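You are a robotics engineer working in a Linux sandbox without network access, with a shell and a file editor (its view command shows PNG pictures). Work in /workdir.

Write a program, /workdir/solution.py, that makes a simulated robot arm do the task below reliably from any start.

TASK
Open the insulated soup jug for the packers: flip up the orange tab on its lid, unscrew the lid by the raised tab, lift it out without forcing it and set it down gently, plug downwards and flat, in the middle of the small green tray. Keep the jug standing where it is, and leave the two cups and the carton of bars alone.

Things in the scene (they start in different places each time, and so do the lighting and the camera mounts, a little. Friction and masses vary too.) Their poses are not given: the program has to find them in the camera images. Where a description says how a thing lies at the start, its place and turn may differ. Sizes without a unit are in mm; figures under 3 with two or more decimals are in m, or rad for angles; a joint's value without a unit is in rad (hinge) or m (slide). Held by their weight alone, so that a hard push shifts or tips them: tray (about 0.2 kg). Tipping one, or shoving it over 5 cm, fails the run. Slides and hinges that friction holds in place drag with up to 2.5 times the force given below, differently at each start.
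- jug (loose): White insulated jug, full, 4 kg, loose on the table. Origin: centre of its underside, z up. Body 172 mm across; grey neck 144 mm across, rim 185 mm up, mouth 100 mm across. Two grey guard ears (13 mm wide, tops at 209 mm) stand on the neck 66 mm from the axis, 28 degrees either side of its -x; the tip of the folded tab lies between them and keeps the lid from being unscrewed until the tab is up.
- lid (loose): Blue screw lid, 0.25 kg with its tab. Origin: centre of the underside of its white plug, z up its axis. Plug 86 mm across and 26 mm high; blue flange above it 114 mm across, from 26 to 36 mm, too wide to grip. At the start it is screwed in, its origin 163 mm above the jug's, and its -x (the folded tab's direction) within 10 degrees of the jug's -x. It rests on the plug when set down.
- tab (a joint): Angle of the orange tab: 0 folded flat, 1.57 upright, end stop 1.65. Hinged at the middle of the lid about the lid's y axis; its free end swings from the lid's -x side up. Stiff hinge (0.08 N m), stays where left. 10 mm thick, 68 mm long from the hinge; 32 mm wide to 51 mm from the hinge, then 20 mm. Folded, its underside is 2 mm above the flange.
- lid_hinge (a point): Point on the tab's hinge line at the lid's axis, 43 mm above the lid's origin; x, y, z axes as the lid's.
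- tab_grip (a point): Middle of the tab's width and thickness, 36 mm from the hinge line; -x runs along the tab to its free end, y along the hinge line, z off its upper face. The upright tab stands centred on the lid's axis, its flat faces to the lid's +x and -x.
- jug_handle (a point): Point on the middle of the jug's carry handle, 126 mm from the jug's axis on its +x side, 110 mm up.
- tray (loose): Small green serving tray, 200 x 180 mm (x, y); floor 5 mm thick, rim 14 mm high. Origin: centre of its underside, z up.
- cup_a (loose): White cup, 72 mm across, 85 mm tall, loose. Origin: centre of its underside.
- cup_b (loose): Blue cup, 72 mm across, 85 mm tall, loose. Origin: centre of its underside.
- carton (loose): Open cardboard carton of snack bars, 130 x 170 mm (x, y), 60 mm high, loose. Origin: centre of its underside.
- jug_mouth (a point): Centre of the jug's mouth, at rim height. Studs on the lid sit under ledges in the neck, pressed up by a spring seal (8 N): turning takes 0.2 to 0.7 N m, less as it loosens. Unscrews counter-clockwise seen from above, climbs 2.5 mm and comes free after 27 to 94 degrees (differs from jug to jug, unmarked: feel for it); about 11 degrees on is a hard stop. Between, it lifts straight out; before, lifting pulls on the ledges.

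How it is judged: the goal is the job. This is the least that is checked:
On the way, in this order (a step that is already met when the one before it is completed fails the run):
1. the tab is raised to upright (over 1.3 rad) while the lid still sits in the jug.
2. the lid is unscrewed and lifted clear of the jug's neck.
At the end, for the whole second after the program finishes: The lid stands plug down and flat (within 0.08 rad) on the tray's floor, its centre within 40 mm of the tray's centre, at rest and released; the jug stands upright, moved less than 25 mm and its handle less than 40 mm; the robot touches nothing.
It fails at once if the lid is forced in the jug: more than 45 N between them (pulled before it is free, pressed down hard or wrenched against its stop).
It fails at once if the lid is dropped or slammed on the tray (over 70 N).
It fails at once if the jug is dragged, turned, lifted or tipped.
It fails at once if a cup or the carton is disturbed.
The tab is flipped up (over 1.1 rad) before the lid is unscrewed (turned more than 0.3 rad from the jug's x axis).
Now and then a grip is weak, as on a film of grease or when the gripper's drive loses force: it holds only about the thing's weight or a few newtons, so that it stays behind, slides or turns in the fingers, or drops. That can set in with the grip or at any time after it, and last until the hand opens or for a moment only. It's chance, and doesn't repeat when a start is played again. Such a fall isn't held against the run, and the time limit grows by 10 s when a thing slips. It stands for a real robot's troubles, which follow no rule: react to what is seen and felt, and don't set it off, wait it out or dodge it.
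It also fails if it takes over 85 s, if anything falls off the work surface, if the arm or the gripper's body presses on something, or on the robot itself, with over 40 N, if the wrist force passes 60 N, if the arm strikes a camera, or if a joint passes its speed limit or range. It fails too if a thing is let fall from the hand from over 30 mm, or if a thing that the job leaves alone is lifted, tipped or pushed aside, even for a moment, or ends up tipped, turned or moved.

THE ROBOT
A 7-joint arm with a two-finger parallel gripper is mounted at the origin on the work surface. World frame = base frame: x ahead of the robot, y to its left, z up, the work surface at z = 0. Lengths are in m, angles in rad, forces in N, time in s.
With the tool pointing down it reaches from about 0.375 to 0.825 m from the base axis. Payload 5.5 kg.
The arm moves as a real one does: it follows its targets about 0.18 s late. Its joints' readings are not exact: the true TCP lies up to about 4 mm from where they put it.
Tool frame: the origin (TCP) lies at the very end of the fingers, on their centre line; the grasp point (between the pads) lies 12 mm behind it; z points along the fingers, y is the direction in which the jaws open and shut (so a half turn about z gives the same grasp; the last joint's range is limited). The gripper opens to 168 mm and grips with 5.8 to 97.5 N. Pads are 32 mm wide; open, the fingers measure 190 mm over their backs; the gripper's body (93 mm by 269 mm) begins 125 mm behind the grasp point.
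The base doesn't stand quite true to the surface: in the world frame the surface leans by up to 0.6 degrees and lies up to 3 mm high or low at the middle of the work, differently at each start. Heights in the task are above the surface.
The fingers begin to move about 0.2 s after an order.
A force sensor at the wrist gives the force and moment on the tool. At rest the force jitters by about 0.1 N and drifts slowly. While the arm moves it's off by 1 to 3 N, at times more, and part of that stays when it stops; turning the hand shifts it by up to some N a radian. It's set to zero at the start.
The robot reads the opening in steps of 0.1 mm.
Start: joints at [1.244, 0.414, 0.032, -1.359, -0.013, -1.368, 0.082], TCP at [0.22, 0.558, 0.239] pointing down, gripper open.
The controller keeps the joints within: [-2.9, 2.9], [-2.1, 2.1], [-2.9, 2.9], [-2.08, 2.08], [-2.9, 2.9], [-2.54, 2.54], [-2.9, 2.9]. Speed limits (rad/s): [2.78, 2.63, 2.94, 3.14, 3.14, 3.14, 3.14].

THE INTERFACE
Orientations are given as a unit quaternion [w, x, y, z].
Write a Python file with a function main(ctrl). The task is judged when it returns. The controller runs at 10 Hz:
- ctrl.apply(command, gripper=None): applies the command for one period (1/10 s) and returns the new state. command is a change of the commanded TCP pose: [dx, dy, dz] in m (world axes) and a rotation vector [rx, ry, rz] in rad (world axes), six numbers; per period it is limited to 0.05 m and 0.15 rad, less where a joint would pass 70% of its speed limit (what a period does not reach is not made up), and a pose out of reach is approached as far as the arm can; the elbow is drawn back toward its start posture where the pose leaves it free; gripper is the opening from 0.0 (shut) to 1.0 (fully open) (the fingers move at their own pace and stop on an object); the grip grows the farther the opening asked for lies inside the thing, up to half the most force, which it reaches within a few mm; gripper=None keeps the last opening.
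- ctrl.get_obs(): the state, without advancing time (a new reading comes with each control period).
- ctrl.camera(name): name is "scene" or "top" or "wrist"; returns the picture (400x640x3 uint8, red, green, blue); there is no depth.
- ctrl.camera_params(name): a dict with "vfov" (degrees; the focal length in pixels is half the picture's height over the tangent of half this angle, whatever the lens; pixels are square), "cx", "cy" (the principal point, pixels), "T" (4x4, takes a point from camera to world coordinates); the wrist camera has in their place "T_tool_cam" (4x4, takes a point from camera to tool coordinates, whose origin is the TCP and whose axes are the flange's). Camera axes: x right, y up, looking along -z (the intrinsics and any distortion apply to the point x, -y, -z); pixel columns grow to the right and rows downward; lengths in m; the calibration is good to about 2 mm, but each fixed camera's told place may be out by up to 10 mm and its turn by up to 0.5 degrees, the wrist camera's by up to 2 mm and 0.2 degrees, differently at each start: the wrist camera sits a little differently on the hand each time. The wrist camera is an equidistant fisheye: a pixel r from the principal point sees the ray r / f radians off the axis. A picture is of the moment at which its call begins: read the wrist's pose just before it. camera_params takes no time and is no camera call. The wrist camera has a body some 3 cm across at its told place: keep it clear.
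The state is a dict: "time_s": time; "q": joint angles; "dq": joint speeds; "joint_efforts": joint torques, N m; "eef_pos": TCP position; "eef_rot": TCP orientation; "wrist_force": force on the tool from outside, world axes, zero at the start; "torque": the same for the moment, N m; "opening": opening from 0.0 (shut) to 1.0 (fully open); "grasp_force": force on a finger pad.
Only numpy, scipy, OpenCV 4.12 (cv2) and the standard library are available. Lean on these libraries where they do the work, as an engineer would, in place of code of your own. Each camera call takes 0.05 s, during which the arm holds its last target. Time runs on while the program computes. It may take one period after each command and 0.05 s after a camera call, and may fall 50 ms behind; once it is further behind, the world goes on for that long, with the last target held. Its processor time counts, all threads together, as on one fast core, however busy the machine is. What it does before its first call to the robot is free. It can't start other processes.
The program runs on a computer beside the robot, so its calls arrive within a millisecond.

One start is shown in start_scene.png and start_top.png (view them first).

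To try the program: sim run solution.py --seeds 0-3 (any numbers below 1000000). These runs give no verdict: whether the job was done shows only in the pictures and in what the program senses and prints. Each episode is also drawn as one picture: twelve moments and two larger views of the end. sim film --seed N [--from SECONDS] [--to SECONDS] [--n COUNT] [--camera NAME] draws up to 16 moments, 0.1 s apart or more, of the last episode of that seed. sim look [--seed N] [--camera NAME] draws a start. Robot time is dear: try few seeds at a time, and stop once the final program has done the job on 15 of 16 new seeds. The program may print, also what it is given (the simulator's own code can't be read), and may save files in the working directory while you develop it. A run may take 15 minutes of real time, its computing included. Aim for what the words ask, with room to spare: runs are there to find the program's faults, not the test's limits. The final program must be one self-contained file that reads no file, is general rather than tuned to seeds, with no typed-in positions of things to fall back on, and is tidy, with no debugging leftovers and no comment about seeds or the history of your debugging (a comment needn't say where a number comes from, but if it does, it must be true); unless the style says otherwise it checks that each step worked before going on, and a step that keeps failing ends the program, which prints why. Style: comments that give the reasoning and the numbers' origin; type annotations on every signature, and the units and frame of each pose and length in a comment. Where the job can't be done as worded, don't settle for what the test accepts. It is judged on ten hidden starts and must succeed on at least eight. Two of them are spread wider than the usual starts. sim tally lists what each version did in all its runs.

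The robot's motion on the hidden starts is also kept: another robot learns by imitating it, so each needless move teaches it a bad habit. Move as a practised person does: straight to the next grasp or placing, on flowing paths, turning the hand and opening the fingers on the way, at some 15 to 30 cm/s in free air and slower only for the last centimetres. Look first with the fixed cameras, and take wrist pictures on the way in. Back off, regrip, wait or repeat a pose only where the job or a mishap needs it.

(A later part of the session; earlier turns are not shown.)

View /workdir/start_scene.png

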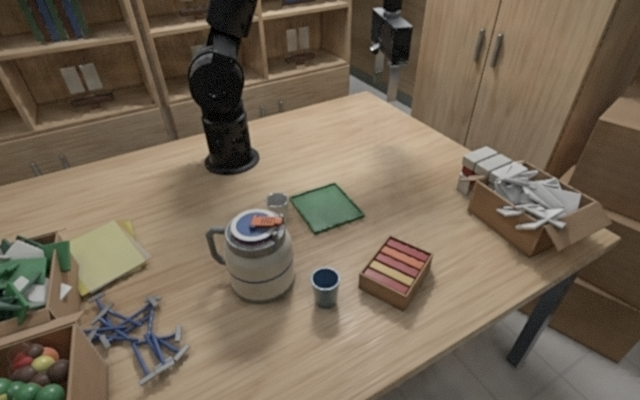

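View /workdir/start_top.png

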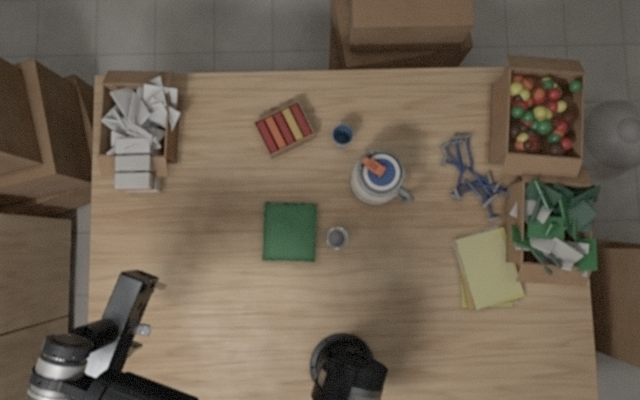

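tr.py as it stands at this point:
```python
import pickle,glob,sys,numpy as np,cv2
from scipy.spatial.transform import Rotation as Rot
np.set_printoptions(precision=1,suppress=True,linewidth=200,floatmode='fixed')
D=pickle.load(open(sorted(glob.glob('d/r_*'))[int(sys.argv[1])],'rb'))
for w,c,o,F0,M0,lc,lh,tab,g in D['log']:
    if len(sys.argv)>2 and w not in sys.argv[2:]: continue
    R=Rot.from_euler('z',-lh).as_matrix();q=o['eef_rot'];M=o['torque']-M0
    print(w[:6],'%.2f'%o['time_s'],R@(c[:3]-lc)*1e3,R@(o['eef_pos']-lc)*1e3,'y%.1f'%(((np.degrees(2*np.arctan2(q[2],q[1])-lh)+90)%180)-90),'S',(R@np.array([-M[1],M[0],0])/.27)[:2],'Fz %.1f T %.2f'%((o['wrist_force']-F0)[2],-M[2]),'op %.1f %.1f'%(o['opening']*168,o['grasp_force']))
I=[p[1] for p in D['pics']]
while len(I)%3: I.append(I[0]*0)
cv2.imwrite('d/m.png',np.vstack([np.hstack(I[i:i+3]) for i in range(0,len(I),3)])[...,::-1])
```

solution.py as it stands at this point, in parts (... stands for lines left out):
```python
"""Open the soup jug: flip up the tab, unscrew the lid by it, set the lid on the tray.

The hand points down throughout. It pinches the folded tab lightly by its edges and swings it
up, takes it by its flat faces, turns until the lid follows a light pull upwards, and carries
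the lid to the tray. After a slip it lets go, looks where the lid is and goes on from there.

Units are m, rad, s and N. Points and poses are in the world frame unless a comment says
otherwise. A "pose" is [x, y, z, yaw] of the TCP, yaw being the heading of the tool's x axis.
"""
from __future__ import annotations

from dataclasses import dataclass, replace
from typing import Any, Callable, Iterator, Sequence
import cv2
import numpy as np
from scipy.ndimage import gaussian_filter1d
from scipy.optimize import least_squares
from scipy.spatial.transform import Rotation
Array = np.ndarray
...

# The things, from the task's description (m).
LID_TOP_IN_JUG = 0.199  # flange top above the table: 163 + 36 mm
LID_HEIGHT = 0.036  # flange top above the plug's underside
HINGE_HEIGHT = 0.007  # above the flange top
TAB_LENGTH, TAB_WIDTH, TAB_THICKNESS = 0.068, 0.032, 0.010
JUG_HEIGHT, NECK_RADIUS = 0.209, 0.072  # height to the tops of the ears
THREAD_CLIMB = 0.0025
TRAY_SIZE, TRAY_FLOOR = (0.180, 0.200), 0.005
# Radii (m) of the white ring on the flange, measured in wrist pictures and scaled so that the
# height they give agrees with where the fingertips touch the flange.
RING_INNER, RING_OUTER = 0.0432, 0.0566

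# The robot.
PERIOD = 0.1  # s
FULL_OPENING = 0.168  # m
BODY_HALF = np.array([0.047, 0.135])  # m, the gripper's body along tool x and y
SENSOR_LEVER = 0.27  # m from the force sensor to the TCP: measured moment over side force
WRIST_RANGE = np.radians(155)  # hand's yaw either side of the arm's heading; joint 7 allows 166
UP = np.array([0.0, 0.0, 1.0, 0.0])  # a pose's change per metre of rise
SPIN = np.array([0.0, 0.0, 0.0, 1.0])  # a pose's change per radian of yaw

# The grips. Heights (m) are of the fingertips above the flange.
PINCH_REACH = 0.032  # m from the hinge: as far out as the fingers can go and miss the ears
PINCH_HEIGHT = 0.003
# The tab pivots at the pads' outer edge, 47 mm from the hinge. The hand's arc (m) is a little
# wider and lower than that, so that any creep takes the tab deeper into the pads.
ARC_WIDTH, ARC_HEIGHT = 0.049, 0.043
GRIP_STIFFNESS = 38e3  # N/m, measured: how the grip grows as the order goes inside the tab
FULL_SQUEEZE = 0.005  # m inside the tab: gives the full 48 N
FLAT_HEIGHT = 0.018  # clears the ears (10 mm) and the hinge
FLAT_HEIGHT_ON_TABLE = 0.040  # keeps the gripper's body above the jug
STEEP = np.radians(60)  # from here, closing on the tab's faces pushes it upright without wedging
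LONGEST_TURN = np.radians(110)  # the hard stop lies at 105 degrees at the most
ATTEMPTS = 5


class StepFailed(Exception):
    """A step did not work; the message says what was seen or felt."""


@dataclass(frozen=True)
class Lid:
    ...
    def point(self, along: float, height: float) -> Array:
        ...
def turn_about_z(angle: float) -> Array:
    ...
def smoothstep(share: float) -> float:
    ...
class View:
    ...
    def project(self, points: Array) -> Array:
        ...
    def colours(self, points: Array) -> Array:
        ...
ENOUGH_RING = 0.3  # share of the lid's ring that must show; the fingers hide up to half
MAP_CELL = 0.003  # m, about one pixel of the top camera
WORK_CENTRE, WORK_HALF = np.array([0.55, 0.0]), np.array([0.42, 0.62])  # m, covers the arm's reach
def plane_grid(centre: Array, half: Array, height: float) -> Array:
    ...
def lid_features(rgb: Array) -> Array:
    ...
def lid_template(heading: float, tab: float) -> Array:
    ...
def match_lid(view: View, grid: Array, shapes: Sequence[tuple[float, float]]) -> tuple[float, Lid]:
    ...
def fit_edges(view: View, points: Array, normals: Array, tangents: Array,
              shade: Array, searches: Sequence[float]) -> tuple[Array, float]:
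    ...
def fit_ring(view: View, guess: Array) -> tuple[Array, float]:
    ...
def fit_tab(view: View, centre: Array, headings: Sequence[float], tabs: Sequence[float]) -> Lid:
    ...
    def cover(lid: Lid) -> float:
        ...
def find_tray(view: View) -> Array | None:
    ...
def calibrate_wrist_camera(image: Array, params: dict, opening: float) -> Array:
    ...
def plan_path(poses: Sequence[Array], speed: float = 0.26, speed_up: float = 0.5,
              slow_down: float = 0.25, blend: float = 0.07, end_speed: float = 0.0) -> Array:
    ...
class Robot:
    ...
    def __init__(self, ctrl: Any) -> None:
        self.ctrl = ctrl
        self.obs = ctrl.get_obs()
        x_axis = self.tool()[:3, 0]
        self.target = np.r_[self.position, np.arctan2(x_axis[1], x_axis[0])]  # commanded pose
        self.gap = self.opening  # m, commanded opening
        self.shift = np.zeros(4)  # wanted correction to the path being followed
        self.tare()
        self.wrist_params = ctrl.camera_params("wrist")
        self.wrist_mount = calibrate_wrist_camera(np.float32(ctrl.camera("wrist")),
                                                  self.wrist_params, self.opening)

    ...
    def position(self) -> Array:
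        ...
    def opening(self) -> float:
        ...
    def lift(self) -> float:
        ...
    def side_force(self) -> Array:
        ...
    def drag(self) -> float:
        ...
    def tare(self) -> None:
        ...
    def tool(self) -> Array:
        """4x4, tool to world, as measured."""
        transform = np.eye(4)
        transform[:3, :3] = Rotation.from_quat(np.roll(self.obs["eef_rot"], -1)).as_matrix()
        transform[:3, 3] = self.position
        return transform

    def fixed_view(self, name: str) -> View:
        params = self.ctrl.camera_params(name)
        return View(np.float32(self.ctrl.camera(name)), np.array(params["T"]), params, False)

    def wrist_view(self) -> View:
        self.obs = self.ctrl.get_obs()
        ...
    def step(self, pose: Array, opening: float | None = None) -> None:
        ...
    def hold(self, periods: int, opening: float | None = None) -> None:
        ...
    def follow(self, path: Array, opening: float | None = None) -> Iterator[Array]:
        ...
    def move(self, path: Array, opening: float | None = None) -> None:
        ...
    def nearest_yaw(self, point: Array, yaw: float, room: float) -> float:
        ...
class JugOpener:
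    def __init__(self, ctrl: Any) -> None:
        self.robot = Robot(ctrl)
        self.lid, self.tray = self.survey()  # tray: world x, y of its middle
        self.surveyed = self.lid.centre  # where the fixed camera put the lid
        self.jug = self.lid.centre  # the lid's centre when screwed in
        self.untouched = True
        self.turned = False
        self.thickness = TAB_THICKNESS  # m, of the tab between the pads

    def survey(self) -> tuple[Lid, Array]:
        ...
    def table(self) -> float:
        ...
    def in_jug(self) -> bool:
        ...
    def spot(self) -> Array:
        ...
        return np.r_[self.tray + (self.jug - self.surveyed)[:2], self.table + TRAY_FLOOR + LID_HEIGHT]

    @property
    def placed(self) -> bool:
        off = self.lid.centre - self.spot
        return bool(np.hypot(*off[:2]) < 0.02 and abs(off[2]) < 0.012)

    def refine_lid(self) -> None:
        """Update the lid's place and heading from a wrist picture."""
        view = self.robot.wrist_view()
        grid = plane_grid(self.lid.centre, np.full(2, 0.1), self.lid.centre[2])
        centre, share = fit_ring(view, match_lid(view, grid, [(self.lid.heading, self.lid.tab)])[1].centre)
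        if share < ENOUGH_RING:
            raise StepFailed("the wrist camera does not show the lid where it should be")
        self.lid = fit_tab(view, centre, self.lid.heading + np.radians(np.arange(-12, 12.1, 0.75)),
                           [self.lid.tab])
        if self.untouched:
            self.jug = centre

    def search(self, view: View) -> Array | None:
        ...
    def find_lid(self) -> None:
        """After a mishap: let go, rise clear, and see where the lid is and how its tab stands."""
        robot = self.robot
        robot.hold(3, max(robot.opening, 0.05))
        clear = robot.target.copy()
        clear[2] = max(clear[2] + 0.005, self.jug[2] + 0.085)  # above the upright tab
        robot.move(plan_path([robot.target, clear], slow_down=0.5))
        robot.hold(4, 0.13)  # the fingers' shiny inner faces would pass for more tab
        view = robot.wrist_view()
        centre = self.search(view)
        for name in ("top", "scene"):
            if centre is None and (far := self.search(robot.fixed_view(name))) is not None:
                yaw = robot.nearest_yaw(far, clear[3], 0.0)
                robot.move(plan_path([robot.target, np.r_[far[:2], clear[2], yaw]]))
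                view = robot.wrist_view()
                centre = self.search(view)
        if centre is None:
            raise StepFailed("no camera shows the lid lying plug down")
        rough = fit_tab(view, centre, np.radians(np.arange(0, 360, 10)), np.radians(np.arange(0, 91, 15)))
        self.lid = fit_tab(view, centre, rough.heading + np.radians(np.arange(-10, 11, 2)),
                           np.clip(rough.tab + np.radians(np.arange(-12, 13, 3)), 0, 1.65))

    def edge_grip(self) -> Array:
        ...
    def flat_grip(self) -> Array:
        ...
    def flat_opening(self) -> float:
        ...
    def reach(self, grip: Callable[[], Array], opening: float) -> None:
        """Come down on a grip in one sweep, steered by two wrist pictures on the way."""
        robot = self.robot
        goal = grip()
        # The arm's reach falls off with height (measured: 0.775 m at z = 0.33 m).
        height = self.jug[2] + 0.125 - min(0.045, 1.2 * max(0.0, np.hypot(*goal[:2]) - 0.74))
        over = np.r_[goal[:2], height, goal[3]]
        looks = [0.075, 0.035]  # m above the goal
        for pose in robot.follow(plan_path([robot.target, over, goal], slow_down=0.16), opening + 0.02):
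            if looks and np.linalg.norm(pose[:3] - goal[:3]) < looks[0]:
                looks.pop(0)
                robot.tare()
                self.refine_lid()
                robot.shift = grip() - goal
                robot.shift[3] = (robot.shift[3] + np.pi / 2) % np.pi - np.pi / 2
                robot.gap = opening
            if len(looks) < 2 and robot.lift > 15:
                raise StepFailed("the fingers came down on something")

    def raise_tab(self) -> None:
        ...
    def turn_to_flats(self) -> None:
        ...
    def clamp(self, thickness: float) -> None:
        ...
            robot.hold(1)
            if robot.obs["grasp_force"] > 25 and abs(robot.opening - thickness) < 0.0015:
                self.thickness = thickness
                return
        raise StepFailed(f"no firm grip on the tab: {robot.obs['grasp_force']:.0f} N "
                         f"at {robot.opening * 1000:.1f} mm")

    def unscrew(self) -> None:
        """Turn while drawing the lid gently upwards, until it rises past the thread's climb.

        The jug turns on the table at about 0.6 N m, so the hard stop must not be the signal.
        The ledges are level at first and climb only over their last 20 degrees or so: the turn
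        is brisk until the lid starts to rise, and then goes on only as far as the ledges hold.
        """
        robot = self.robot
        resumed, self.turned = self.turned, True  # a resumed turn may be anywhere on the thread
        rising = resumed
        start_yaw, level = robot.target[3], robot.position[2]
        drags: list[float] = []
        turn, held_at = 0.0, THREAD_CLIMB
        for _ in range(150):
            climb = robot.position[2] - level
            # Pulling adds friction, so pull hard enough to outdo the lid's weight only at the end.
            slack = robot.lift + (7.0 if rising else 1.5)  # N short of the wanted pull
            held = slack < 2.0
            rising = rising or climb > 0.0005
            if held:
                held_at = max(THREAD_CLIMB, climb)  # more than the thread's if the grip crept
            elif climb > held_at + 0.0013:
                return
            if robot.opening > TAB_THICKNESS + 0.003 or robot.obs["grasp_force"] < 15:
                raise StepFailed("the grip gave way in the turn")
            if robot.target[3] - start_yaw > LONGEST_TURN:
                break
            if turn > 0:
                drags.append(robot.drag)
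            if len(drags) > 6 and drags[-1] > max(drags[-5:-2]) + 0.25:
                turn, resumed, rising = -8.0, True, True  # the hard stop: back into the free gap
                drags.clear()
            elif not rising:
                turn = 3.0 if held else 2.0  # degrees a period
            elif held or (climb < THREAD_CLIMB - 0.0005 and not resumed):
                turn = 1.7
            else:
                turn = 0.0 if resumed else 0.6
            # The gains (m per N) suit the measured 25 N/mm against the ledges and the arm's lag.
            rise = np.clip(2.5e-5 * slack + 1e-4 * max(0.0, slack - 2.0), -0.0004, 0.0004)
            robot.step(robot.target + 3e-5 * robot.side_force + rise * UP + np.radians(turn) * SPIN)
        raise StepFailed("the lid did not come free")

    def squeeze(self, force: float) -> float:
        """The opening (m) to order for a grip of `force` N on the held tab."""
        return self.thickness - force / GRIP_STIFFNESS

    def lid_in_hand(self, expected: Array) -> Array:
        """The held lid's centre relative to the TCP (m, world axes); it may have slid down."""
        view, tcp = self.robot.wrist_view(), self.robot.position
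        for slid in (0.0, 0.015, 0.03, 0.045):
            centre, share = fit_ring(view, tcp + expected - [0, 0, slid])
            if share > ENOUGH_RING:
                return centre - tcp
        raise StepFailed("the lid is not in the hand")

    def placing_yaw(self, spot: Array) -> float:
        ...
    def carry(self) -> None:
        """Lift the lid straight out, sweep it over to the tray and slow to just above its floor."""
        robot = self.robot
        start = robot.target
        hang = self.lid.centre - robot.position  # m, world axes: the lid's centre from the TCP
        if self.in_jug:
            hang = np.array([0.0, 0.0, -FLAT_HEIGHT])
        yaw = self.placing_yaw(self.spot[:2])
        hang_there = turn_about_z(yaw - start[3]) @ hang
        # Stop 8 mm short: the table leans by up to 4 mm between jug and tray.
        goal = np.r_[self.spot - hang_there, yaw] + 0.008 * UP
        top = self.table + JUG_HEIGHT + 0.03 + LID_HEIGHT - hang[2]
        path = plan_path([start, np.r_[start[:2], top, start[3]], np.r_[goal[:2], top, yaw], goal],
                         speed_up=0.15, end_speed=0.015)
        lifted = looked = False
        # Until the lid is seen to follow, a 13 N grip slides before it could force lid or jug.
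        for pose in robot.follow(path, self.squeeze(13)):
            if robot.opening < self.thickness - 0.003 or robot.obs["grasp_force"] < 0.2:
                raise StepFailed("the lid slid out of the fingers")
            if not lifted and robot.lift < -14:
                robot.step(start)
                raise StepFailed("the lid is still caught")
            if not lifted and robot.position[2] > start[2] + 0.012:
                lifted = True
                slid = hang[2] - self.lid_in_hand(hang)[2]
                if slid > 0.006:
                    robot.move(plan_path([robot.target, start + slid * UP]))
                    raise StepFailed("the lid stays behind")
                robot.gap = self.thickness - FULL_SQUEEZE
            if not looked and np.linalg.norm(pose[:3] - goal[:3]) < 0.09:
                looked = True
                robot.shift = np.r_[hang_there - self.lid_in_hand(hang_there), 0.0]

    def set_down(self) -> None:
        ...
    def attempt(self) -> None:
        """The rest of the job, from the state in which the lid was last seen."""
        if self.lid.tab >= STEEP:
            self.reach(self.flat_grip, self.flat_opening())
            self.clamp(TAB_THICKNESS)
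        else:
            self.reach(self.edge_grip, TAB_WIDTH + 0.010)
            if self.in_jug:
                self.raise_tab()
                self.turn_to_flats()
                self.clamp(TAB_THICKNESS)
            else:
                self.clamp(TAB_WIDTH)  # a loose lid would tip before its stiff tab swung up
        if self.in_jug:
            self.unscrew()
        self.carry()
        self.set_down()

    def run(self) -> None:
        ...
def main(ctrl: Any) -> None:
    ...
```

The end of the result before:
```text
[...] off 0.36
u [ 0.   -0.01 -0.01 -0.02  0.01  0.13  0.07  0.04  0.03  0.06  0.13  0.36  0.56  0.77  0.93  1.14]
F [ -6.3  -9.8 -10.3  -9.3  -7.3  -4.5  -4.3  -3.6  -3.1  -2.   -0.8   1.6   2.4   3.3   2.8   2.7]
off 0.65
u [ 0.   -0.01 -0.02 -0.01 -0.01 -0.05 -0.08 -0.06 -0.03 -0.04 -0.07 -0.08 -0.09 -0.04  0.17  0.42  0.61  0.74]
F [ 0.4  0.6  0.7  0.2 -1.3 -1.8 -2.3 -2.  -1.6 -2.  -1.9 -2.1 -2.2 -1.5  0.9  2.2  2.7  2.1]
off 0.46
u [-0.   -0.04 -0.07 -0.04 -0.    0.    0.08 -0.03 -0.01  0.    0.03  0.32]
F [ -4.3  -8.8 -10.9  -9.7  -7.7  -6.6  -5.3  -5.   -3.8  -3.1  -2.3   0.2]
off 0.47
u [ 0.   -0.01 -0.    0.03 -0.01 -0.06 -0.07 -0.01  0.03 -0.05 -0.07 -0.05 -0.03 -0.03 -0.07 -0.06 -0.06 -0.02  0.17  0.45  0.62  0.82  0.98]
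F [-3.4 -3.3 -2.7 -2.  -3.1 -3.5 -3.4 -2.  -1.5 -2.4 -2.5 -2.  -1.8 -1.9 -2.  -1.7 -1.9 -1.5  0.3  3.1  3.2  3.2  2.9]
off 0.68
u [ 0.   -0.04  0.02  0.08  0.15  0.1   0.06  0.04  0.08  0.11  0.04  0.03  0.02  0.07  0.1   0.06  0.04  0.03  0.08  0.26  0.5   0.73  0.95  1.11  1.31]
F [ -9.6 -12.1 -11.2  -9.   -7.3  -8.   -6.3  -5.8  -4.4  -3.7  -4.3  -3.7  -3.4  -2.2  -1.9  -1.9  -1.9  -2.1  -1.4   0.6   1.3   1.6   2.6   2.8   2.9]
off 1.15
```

```bash
cd /workdir; python3 - <<'E'
s=open('solution.py').read()
def R(a,b):
    global s
    assert s.count(a)==1,a
    s=s.replace(a,b)
def B(a,z,b):
    global s
    i=s.index(a);j=s.index(z,i);s=s[:i]+b+s[j:]
R("THREAD_CLIMB = 0.0025\n","")
R('''takes it by its flat faces, turns until the lid follows a light pull upwards, and carries
the lid to the tray.''','''takes it by its flat faces, turns until the thread is felt to run out, and carries the lid
to the tray.''')
R('''        x_axis = self.tool()[:3, 0]
        self.target = np.r_[self.position, np.arctan2(x_axis[1], x_axis[0])]  # commanded pose
''','''        # The commanded pose. At the start the arm hangs about 0.6 mm below it (measured).
        self.target = np.r_[self.position, self.yaw_near(0.0)] + 0.0006 * UP
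''')
R('''    def fixed_view''','''    def yaw_near(self, yaw: float) -> float:
        """The hand's measured yaw, unwrapped to lie within a half turn of `yaw`."""
        x_axis = self.tool()[:3, 0]
        return yaw + (np.arctan2(x_axis[1], x_axis[0]) - yaw + np.pi) % (2 * np.pi) - np.pi

    def fixed_view''')
R("PINCH_HEIGHT = 0.003\n","PINCH_HEIGHT = 0.0035\n")
R("ATTEMPTS = 5\n",'''LEDGE_STIFFNESS = 20e3  # N/m, measured: the held lid against the ledges
# From where the ledges are felt to climb to the middle of the free gap before the hard stop.
RAMP_TO_GAP = np.radians(23)
ATTEMPTS = 5
''')
R("        self.turned = False\n","        self.turned = False  # some of the thread has been undone\n        self.free = False  # all of it has\n")
R("        self.untouched = True\n","        self.untouched = True  # the lid is as it was at the start\n")
B("    def unscrew","    def squeeze",'''    def unscrew(self) -> None:
        """Turn until the lid stands in the free gap, without pulling on it.

        The jug turns on the table at about 0.6 N m, less if the lid is pulled, so neither the
        hard stop nor a pull makes a good signal. But the ledges are level until a ramp at their
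        end, and the seal presses the lid against them: the hand feels where that ramp begins.
        """
        robot = self.robot

        def ledge_height() -> float:
            return robot.position[2] + robot.lift / LEDGE_STIFFNESS

        # A resumed turn may be past the ramp's start, so it goes slowly enough to meet the stop.
        pace = np.radians(1.3 if self.turned else 3.0)  # per period
        level, end, on_ramp = ledge_height(), robot.target[3] + LONGEST_TURN, False
        frictions: list[float] = []  # m: drag per newton on the ledges
        robot.step(np.r_[robot.target[:2], robot.position[2], robot.target[3]])
        for _ in range(150):
            if robot.opening > TAB_THICKNESS + 0.003 or robot.obs["grasp_force"] < 15:
                raise StepFailed("the grip gave way in the turn")
            yaw = robot.yaw_near(robot.target[3])
            if not on_ramp and ledge_height() > level + 0.00025:  # on the level it varies by 0.15 mm
                on_ramp, end = True, yaw + RAMP_TO_GAP
            # Measured: the drag goes with the pull plus about 10 N.
            load = 10.0 + max(0.0, -robot.lift)
            usual = np.median(frictions) if len(frictions) > 4 else 0.05
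            if robot.drag > max(usual, 0.015) * load + 0.15:
                robot.step(np.r_[robot.target[:3], yaw - np.radians(2)])  # the hard stop
                robot.step(robot.target - np.radians(3) * SPIN)
                robot.hold(2)
                on_ramp, end = True, robot.target[3]
            if robot.target[3] >= end - 1e-6:
                break
            turn, rise = pace, 0.0
            if not on_ramp:
                # Rest lightly against the ledges; the gains (m per N) suit the arm's lag.
                rise = 2.5e-5 * (robot.lift + 1.5)
                if robot.lift > 2.0:  # pressed off the ledges, the lid cannot feel the ramp
                    turn = np.radians(1.0)
            if robot.lift < -9.0:
                turn, rise = 0.0, -0.0003
            if turn > 0:
                self.turned = True
                frictions.append(robot.drag / load)
            robot.step(robot.target + 3e-5 * robot.side_force + rise * UP
                       + min(turn, end - robot.target[3]) * SPIN)
        if not on_ramp:
            raise StepFailed("the lid did not come free")
        self.free = True

''')
R('''        if self.in_jug:
            self.unscrew()''','''        if self.in_jug and not self.free:
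            self.unscrew()''')
R("a 13 N grip","an 11 N grip");R("self.squeeze(13)","self.squeeze(11)")
R('''            if not lifted and robot.lift < -14:
''','''            if not lifted and robot.lift < -10:
                self.free = False
''')
R('''        lifted = looked = False
''','''        lifted = looked = False
        robot.hold(1, self.squeeze(11))
''')
R('''        # Until the lid is seen to follow, an 11 N grip slides before it could force lid or jug.
        for pose in robot.follow(path, self.squeeze(11)):''','''        for pose in robot.follow(path):''')
R("        robot.hold(1, self.squeeze(11))\n","        # Until the lid is seen to follow, an 11 N grip slides before it could force lid or jug.\n        robot.hold(1, self.squeeze(11))\n")
B("        robot.move(plan_path([robot.target, clear], slow_down=0.5))","        view = robot.wrist_view()",'''        # Step aside: seen along its length, or between the fingers, the tab's angle is unclear.
        aside = 0.1 * np.r_[turn_about_z(self.lid.heading)[:, 1], 0.0]
        clear_aside = min(clear + aside, clear - aside, key=lambda pose: abs(np.hypot(*pose[:2]) - 0.6))
        robot.move(plan_path([robot.target, clear, clear_aside], slow_down=0.5, blend=0.015))
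        robot.hold(2)
''')
R('''        if share < ENOUGH_RING:
            raise StepFailed("the wrist camera does not show the lid where it should be")
''','''        if share < ENOUGH_RING:
            return False
''')
R('''    def refine_lid(self) -> None:
        """Update the lid's place and heading from a wrist picture."""''','''    def refine_lid(self) -> bool:
        """Update the lid's place and heading from a wrist picture; False if it does not show."""''')
R('''            self.jug = centre
''','''            self.jug = centre
        return True
''')
R('''                self.refine_lid()
''','''                seen = self.refine_lid() or seen
                if not seen and not looks:
                    raise StepFailed("the wrist camera does not show the lid where it should be")
''')
R("        looks = [0.075, 0.035]  # m above the goal","        looks, seen = [0.075, 0.035], False  # m above the goal")
open('solution.py','w').write(s)
E
cat solution.py wrap.py > fd.py; cat >> fd.py <<'E'
RAMP_TO_GAP=np.radians(45)
def _stop(self): raise SystemError
JugOpener.carry=lambda s:None
JugOpener.set_down=lambda s:None
E
sim run fd.py --seeds 0,3,4,7,10 | grep -v drawn; cat > t10.py <<'E'
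import pickle,glob,numpy as np,sys
np.set_printoptions(precision=2,suppress=True,linewidth=220)
for f in sorted(glob.glob('d/r_*'))[-int(sys.argv[1]):]:
    L=pickle.load(open(f,'rb'))['log'];i=[k for k,l in enumerate(L) if l[0]=='unscrew'];P=L[i[0]-1:i[-1]+1]
    z=np.array([l[2]['eef_pos'][2] for l in P])*1e3;F=np.array([l[2]['wrist_force'][2]-l[3][2] for l in P]);T=np.array([l[4][2]-l[2]['torque'][2] for l in P])
    y=np.degrees(np.unwrap([2*np.arctan2(l[2]['eef_rot'][2],l[2]['eef_rot'][1]) for l in P]));y-=y[0]
    u=z+F/20;u-=u[0];k=np.argmax(u>.25);print('cue',y[k].round(1),'F',F.round(0));print('  y-cue',(y-y[k])[k:].round(1));print('  T',T[k:], T[:k].max().round(2))
E
python3 t10.py 5
```

```text
seed 0: ran (11.77 s, 0.17 s of it while the program computed)
  peaks (forces smoothed over 0.04 s; joint_speed as a share of its limit): {'wrist_N': 12.32, 'joint_speed': 0.42}
  printed:
    done: the lid stands on the tray
    jug [0.5868 0.1862 0.2019] surv [0.595 0.193 0.199] tray [ 0.5471 -0.0839]
seed 3: ran (13.56 s, 0.16 s of it while the program computed)
  peaks (forces smoothed over 0.04 s; joint_speed as a share of its limit): {'wrist_N': 10.12, 'joint_speed': 0.43}
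  printed:
    done: the lid stands on the tray
    jug [ 0.5489 -0.0741  0.1963] surv [ 0.55  -0.077  0.199] tray [0.5239 0.2172]
seed 4: ran (13.36 s, 0.16 s of it while the program computed)
  peaks (forces smoothed over 0.04 s; joint_speed as a share of its limit): {'wrist_N': 11.67, 'joint_speed': 0.42}
  printed:
    done: the lid stands on the tray
    jug [0.5528 0.1227 0.202 ] surv [0.544 0.127 0.199] tray [ 0.4868 -0.2738]
seed 7: ran (14.46 s, 0.16 s of it while the program computed)
  peaks (forces smoothed over 0.04 s; joint_speed as a share of its limit): {'wrist_N': 11.03, 'joint_speed': 0.42}
  printed:
    done: the lid stands on the tray
    jug [ 0.389  -0.2646  0.1977] surv [ 0.394 -0.266  0.199] tray [0.4582 0.1721]
seed 10: ran (13.35 s, 0.15 s of it while the program computed)
  peaks (forces smoothed over 0.04 s; joint_speed as a share of its limit): {'wrist_N': 11.7, 'joint_speed': 0.42}
  printed:
    done: the lid stands on the tray
    jug [0.651  0.2048 0.1999] surv [0.649 0.211 0.199] tray [ 0.4913 -0.1656]
5 run
cue 12.6 F [-5. -6. -4. -1. -1. -1. -1.  0.  3.  4.  4.  4.  3.  4.  4.  4.  4.  3.  4.  2.  3.  2.  2.]
  y-cue [ 0.   3.   6.   9.  12.  15.  18.  21.  24.  27.  30.  32.9 35.3 33.7 30.7 29. ]
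  T [ 0.12  0.1   0.09  0.07  0.08  0.07  0.07  0.07  0.07  0.06  0.1   0.94  0.37 -0.05 -0.15 -0.11] 0.19
cue 45.7 F [-4. -3. -2. -2. -2. -2. -2. -1. -2. -2. -2. -2. -3. -2. -2. -2. -1.  2.  3.  4.  3.  3.  3.  4.  3.  3.  4.  3.  3.  4.  3.  4.  3.]
  y-cue [ 0.   3.   6.   9.  12.  15.  18.  21.  24.  27.  29.9 32.2 30.6 27.7 26.1]
  T [ 0.07  0.07  0.07  0.07  0.07  0.07  0.06  0.06  0.05  0.05  0.84  0.34 -0.11 -0.09 -0.08] 0.21
cue 48.7 F [-3. -4. -2. -1. -1. -2. -2. -2. -2. -2. -2. -2. -2. -2. -2. -2. -2. -0.  1.  3.  3.  4.  3.  3.  3.  3.  3.  3.  4.  3.  3.  2.  1.]
  y-cue [ 0.   3.   6.   9.  12.  15.  18.  21.  24.  27.  29.2 27.7 24.8 23.2]
  T [ 0.09  0.07  0.08  0.06  0.05  0.06  0.06  0.06  0.06  0.31  0.59 -0.04 -0.15 -0.15] 0.22
cue 57.7 F [-3. -2. -2. -0. -1. -2. -1. -2. -1. -2. -1.  0. -2. -2. -2. -2. -3. -2. -2. -2. -2.  1.  2.  3.  3.  3.  3.  3.  3.  3.  3.  3.  2.  2.  2.  2.  2.]
  y-cue [ 0.   3.   6.   9.  12.  15.  18.  21.  24.  27.  29.9 32.2 30.7 27.8 26.1]
  T [ 0.06  0.04  0.06  0.05  0.04  0.04  0.04  0.03  0.04  0.04  0.58  0.21 -0.07 -0.09 -0.1 ] 0.2
cue 54.7 F [ -9. -12.  -8.  -5.  -3.  -3.  -2.  -3.  -2.  -2.  -3.  -2.  -3.  -2.  -2.  -1.  -1.  -2.  -2.  -2.  -1.  -0.   2.   3.   4.   3.   3.   3.   3.   3.   3.   3.   3.   2.   3.   1.   1.]
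  y-cue [ 0.   3.   6.   9.  12.  15.  18.  21.  24.  27.  29.9 32.3 30.7 27.7 26.1]
  T [ 0.12  0.09  0.08  0.09  0.06  0.09  0.07  0.09  0.09  0.08  0.62  0.39 -0.07 -0.11 -0.11] 0.24
```

```bash
cd /workdir; python3 - <<'E'
import pickle,glob,numpy as np
for f in sorted(glob.glob('d/r_*'))[-5:]:
    L=pickle.load(open(f,'rb'))['log'];i=[k for k,l in enumerate(L) if l[0]=='unscrew'];P=L[i[0]-1:i[-1]+1]
    u=np.array([l[2]['eef_pos'][2]*1e3+(l[2]['wrist_force'][2]-l[3][2])/20 for l in P]);u-=u[0]
    y=np.degrees(np.unwrap([2*np.arctan2(l[2]['eef_rot'][2],l[2]['eef_rot'][1]) for l in P]));k=np.argmax(u>.25)
    print((y[k]-np.interp(.25,u[k-1:k+1],y[k-1:k+1])).round(1))
s=open('solution.py').read()
def R(a,b):
    global s
    assert s.count(a)==1,a
    s=s.replace(a,b)
R('''            if not on_ramp and ledge_height() > level + 0.00025:  # on the level it varies by 0.15 mm
                on_ramp, end = True, yaw + RAMP_TO_GAP
''','''            felt = np.array([felt[-1], (ledge_height() - level, yaw)])  # the last two readings
            if not on_ramp and felt[-1, 0] > RAMP_CUE:
                on_ramp, end = True, np.interp(RAMP_CUE, *felt.T) + RAMP_TO_GAP
''')
R("        frictions: list","        felt = np.array([(0.0, robot.target[3])])  # the ledges' climb (m), and the yaw\n        frictions: list")
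R('''# From where the ledges are felt to climb to the middle of the free gap before the hard stop.
RAMP_TO_GAP = np.radians(23)''','''RAMP_CUE = 0.00025  # m of felt climb; along the level ledges it varies by up to 0.15 mm
# From that cue to the middle of the 11 degree free gap: the stop was measured 30 degrees on.
RAMP_TO_GAP = np.radians(24.5)''')
open('solution.py','w').write(s)
E
mk(){ cat solution.py wrap.py > $1; cat >> $1; }
mk fa.py <<'E'
def FAULT(s,w,n,g):
    if w=='raise_tab' and 11<=n and 'find_lid' not in s.t0: return .0335/.168
    if w=='unscrew' and 9<=n<=11: return .016/.168
    return g
E
mk fb.py <<'E'
def FAULT(s,w,n,g):
    global RAMP_TO_GAP
    if w=='raise_tab' and 6<=n and 'find_lid' not in s.t0: return .0335/.168
    RAMP_TO_GAP=np.radians(24.5 if 'carry' in s.t0 else 8)
    return g
E
sim run fa.py --seeds 1| grep -v drawn; sim run fb.py --seeds 3| grep -v drawn;  python3 summ.py 2; python3 tr.py -2 raise_tab | sed -n 10,34p;python3 tr.py -1 unscrew carry | sed -n 18,62p
```

View /workdir/d/m.png

```text
0.3
2.7
3.0
1.8
2.2
seed 1: ran (33.2 s, 0.15 s of it while the program computed)
  peaks (forces smoothed over 0.04 s; joint_speed as a share of its limit): {'wrist_N': 30.98, 'joint_speed': 0.42}
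  printed:
    attempt 1, 6.3 s: the tab slid out of the pinch
    attempt 2, 15.4 s: the grip gave way in the turn
    done: the lid stands on the tray
    jug [ 0.5367 -0.1324  0.1993] surv [ 0.529 -0.113  0.199] tray [0.613 0.115]
1 run
seed 3: ran (40.01 s, 0.16 s of it while the program computed)
  peaks (forces smoothed over 0.04 s; joint_speed as a share of its limit): {'wrist_N': 25.51, 'joint_speed': 0.43}
  printed:
    attempt 1, 5.5 s: the tab slid out of the pinch
    attempt 2, 16.0 s: the lid is still caught
    attempt 3, 20.3 s: the wrist camera does not show the lid where it should be
    attempt 4, 25.9 s: no firm grip on the tab: 49 N at 28.4 mm
    done: the lid stands on the tray
    jug [ 0.5489 -0.0741  0.1963] surv [ 0.55  -0.077  0.199] tray [0.5239 0.2172]
1 run
 rea S0 z-1/0 rai S7 z-16/6 g12 cla S1 z-3/0 uns S13 z-31/7 T0.38 Tend0.10 turn82 set S5 z-3/16 n8 off[-1.7  0.8] [198. 180.] q7 1.8
 rea S0 z-2/-1 rai S8 z-8/5 g6 cla S4 z-1/3 uns S7 z-2/4 T0.53 Tend0.53 turn-110 set S4 z-3/16 n7 off[-4.8 -5.7] [186.1 202.3] q7 2.9
raise_ 6.05 [24.4  0.2 26.5] [28.9 -0.1 15.1] y-0.0 S [0.5 4.4] Fz -6.9 T 0.10 op 32.0 9.7
raise_ 6.15 [20.0  0.3 31.7] [26.9 -0.2 21.2] y-0.1 S [-2.2  3.5] Fz -7.1 T 0.00 op 31.9 8.4
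raise_ 6.25 [14.7  0.5 36.3] [24.3 -0.1 27.1] y-0.2 S [-1.6  3.2] Fz -6.2 T -0.03 op 31.9 8.1
raise_ 6.35 [ 8.9  0.6 40.0] [20.4 -0.3 32.7] y-0.2 S [ 0.2 -0.1] Fz -0.2 T -0.00 op 33.3 0.0
raise_ 10.10 [30.6 -0.0  6.6] [30.4  0.1  7.7] y-0.1 S [-0.0  0.0] Fz -0.2 T 0.01 op 42.1 0.0
raise_ 10.20 [30.6 -0.0  6.6] [30.3  0.2  7.0] y-0.0 S [0.0 0.1] Fz 0.4 T 0.03 op 42.1 0.0
raise_ 10.30 [30.6 -0.0  6.6] [30.2  0.3  6.9] y0.0 S [-0.0  0.0] Fz -0.2 T -0.01 op 33.7 0.0
raise_ 10.40 [30.6 -0.0  6.6] [30.2  0.2  6.7] y0.0 S [ 1.2 -0.7] Fz 2.0 T 0.06 op 32.1 9.7
raise_ 10.50 [30.4 -0.0  7.3] [30.2  0.2  6.7] y0.0 S [ 1.2 -0.5] Fz 2.1 T 0.08 op 32.0 12.9
raise_ 10.60 [29.7 -0.0  9.3] [30.1  0.2  6.7] y0.0 S [ 2.5 -0.9] Fz 2.3 T 0.05 op 32.0 12.7
raise_ 10.70 [28.4 -0.1 12.2] [29.7  0.4  6.7] y0.1 S [ 2.8 -1.0] Fz 2.9 T -0.01 op 32.0 12.7
raise_ 10.80 [26.4 -0.1 15.9] [29.0  0.0  7.0] y0.0 S [3.7 3.1] Fz -3.4 T 0.07 op 32.0 12.8
raise_ 10.90 [23.6  0.0 19.9] [27.3 -0.3  9.5] y-0.0 S [3.3 3.9] Fz -9.2 T 0.20 op 32.0 11.9
raise_ 11.00 [20.0  0.2 23.9] [24.6 -0.2 13.4] y-0.0 S [1.9 4.6] Fz -11.6 T 0.20 op 32.0 11.9
raise_ 11.10 [15.7  0.3 27.7] [20.9 -0.1 18.3] y-0.0 S [0.5 3.5] Fz -13.7 T 0.15 op 32.0 11.1
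raise_ 11.20 [10.9  0.5 31.0] [16.9 -0.0 23.2] y-0.0 S [-0.5  2.6] Fz -15.0 T 0.09 op 32.0 10.4
raise_ 11.30 [ 5.9  0.6 33.6] [13.0  0.1 27.4] y0.0 S [0.0 1.7] Fz -15.6 T 0.06 op 32.0 10.2
raise_ 11.40 [ 1.1  0.7 35.6] [ 8.8  0.3 30.9] y0.0 S [1.3 1.0] Fz -15.4 T 0.05 op 32.0 10.3
raise_ 11.50 [-3.3  0.7 36.9] [ 4.4  0.4 33.6] y0.0 S [2.6 0.4] Fz -14.6 T 0.03 op 32.0 10.7
raise_ 11.60 [-6.8  0.7 37.6] [ 0.1  0.5 35.5] y0.0 S [3.8 0.1] Fz -14.0 T 0.03 op 32.0 11.3
raise_ 11.70 [-9.1  0.7 38.0] [-3.8  0.7 36.9] y0.0 S [ 4.5 -0.8] Fz -14.7 T 0.02 op 32.0 11.7
raise_ 11.80 [-9.9  0.7 38.1] [-6.9  0.9 37.8] y0.0 S [ 4.9 -2.1] Fz -14.8 T 0.02 op 32.0 11.9
unscre 15.31 [ 0.1  0.2 18.3] [-0.1  0.2 18.3] y-44.4 S [-0.5  0.6] Fz 2.2 T 0.09 op 9.9 48.4
unscre 15.41 [ 0.1  0.2 18.3] [-0.1  0.0 18.5] y-41.5 S [-0.5  0.4] Fz 3.1 T 0.06 op 9.9 48.4
carry 15.51 [ 0.1  0.2 18.3] [-0.1 -0.1 18.6] y-39.5 S [-0.6  0.4] Fz 2.9 T 0.06 op 9.9 48.4
carry 15.61 [ 0.1  0.2 19.1] [-0.1 -0.0 18.6] y-38.6 S [-0.5  0.3] Fz 3.1 T 0.07 op 9.9 48.4
carry 15.71 [ 0.1  0.2 21.3] [-0.1 -0.0 18.6] y-38.2 S [-0.0  0.4] Fz 3.2 T 0.09 op 10.1 13.9
carry 15.81 [ 0.1  0.2 25.0] [-0.1 -0.1 18.7] y-38.0 S [-0.0  0.8] Fz 2.4 T 0.08 op 10.1 13.6
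carry 15.91 [ 0.1  0.2 30.1] [ 0.0  0.3 20.3] y-38.0 S [-2.6 -4.5] Fz -27.2 T -0.01 op 10.1 13.0
carry 16.01 [ 0.1  0.2 18.3] [ 0.1  1.1 23.3] y-37.9 S [-1.2 -1.1] Fz -22.6 T 0.01 op 10.1 11.3
unscre 30.46 [ 0.0  0.0 16.6] [ 0.3 -0.3 16.4] y-89.9 S [ 1.4 -0.8] Fz 3.6 T -0.03 op 9.8 48.7
unscre 30.56 [ 0.0 -0.0 16.8] [ 0.3 -0.3 16.2] y-89.9 S [ 2.2 -1.1] Fz 3.7 T -0.01 op 9.8 48.7
unscre 30.66 [ 0.1 -0.1 16.9] [ 0.3 -0.3 16.2] y-89.5 S [ 2.3 -0.7] Fz 3.1 T 0.12 op 9.8 48.6
unscre 30.76 [ 0.2 -0.1 17.0] [ 0.4 -0.2 16.4] y-88.7 S [ 2.5 -0.4] Fz 2.6 T 0.11 op 9.8 48.6
unscre 30.86 [ 0.3 -0.1 17.1] [ 0.4 -0.3 16.7] y-87.7 S [ 2.7 -0.3] Fz 2.5 T 0.11 op 9.8 48.6
unscre 30.96 [ 0.3 -0.1 17.2] [ 0.4 -0.3 16.9] y-86.8 S [ 2.7 -0.3] Fz 2.3 T 0.12 op 9.8 48.7
unscre 31.06 [ 0.4 -0.1 17.3] [ 0.4 -0.3 17.0] y-85.8 S [ 2.6 -0.2] Fz 1.8 T 0.10 op 9.8 48.7
unscre 31.16 [ 0.5 -0.1 17.3] [ 0.4 -0.3 17.1] y-84.7 S [ 2.4 -0.0] Fz 1.7 T 0.09 op 9.8 48.7
unscre 31.26 [ 0.6 -0.1 17.3] [ 0.4 -0.3 17.2] y-83.6 S [2.2 0.2] Fz 1.0 T 0.10 op 9.8 48.7
unscre 31.36 [ 0.6 -0.1 17.3] [ 0.5 -0.3 17.2] y-82.3 S [1.8 0.4] Fz 0.6 T 0.10 op 9.8 48.7
unscre 31.46 [ 0.7 -0.1 17.3] [ 0.5 -0.3 17.2] y-81.0 S [1.5 0.6] Fz 1.3 T 0.09 op 9.8 48.7
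unscre 31.56 [ 0.7 -0.1 17.3] [ 0.5 -0.3 17.3] y-79.7 S [1.2 0.7] Fz 1.0 T 0.09 op 9.8 48.7
unscre 31.66 [ 0.8 -0.1 17.3] [ 0.5 -0.3 17.3] y-78.4 S [0.9 0.8] Fz 1.5 T 0.08 op 9.8 48.7
unscre 31.76 [ 0.8 -0.0 17.3] [ 0.6 -0.3 17.3] y-77.1 S [0.5 0.7] Fz 1.2 T 0.07 op 9.8 48.7
unscre 31.86 [ 0.8 -0.0 17.3] [ 0.6 -0.3 17.3] y-75.8 S [0.2 0.7] Fz 0.9 T 0.06 op 9.8 48.7
unscre 31.96 [ 0.8  0.0 17.3] [ 0.6 -0.3 17.3] y-74.5 S [0.0 0.6] Fz 0.8 T 0.06 op 9.8 48.7
unscre 32.06 [ 0.8  0.0 17.3] [ 0.7 -0.3 17.3] y-73.2 S [0.0 0.5] Fz 1.1 T 0.07 op 9.8 48.7
unscre 32.16 [ 0.8  0.0 17.3] [ 0.8 -0.3 17.3] y-71.9 S [-0.0  0.6] Fz 1.1 T 0.06 op 9.8 48.7
unscre 32.26 [ 0.8  0.1 17.3] [ 0.8 -0.3 17.3] y-70.6 S [-0.0  0.6] Fz 0.9 T 0.06 op 9.8 48.7
unscre 32.36 [ 0.8  0.1 17.3] [ 0.8 -0.2 17.2] y-69.3 S [0.1 0.7] Fz 1.1 T 0.07 op 9.8 48.6
unscre 32.46 [ 0.8  0.1 17.3] [ 1.1 -0.3 17.1] y-68.1 S [3.5 1.0] Fz 2.3 T 0.23 op 9.8 48.6
unscre 32.56 [ 0.9  0.1 17.3] [ 1.4 -0.3 17.0] y-66.8 S [6.2 0.9] Fz 2.8 T 0.49 op 9.9 48.6
unscre 32.66 [ 0.9  0.1 17.3] [ 1.5 -0.4 17.0] y-65.9 S [3.3 0.2] Fz 1.2 T 0.53 op 9.9 48.6
unscre 32.76 [ 0.9  0.1 17.3] [ 1.4 -0.4 17.1] y-67.0 S [ 0.9 -1.0] Fz 1.1 T 0.02 op 9.8 48.7
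unscre 32.86 [ 0.9  0.1 17.3] [ 1.0  0.7 17.3] y-69.3 S [ 0.3 -6.2] Fz 1.6 T -0.10 op 9.8 48.7
unscre 32.96 [ 0.9  0.1 17.3] [ 1.1  0.8 17.5] y-70.7 S [-0.4 -6.6] Fz 0.8 T -0.14 op 9.8 48.7
carry 33.06 [ 0.9  0.1 17.3] [ 1.1  0.7 17.7] y-71.2 S [-0.2 -5.3] Fz 0.4 T -0.11 op 9.8 48.7
carry 33.16 [ 0.9  0.1 18.1] [ 1.1  0.7 17.7] y-71.5 S [ 0.2 -4.5] Fz 0.1 T -0.09 op 9.8 48.7
carry 33.26 [ 0.9  0.1 20.3] [ 0.6  0.6 18.2] y-71.7 S [ 4.0 -1.9] Fz -1.0 T 0.06 op 9.9 11.7
carry 33.36 [ 0.9  0.1 23.9] [ 0.2  0.3 19.3] y-71.8 S [ 4.1 -2.0] Fz -2.9 T 0.03 op 9.9 11.4
carry 33.46 [ 0.9  0.1 29.1] [ 0.2  0.1 21.5] y-71.8 S [ 1.3 -0.9] Fz -3.7 T 0.01 op 9.9 11.5
carry 33.56 [ 0.9  0.1 35.7] [ 0.4  0.1 24.6] y-71.8 S [-0.0 -0.1] Fz -2.6 T 0.01 op 9.9 11.5
carry 33.66 [ 0.9  0.1 43.7] [ 0.9  0.3 29.0] y-71.8 S [-0.0 -0.1] Fz -3.9 T 0.00 op 9.9 11.5
carry 33.76 [ 0.9  0.1 53.3] [ 1.2  0.4 36.4] y-71.9 S [-0.0 -0.1] Fz -3.6 T 0.01 op 9.9 11.5
carry 33.91 [ 1.4 -1.1 64.1] [ 1.2 -1.5 49.7] y-71.8 S [-0.1 -0.4] Fz -3.6 T 0.01 op 9.9 11.5
carry 34.01 [ 3.7 -6.5 75.0] [ 2.0 -2.0 57.6] y-71.8 S [0.0 0.2] Fz -3.5 T 0.02 op 9.9 11.5
carry 34.11 [  8.2 -16.6  83.2] [ 2.6 -3.8 67.2] y-71.9 S [-0.1  0.2] Fz -2.7 T 0.00 op 9.8 48.7
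```

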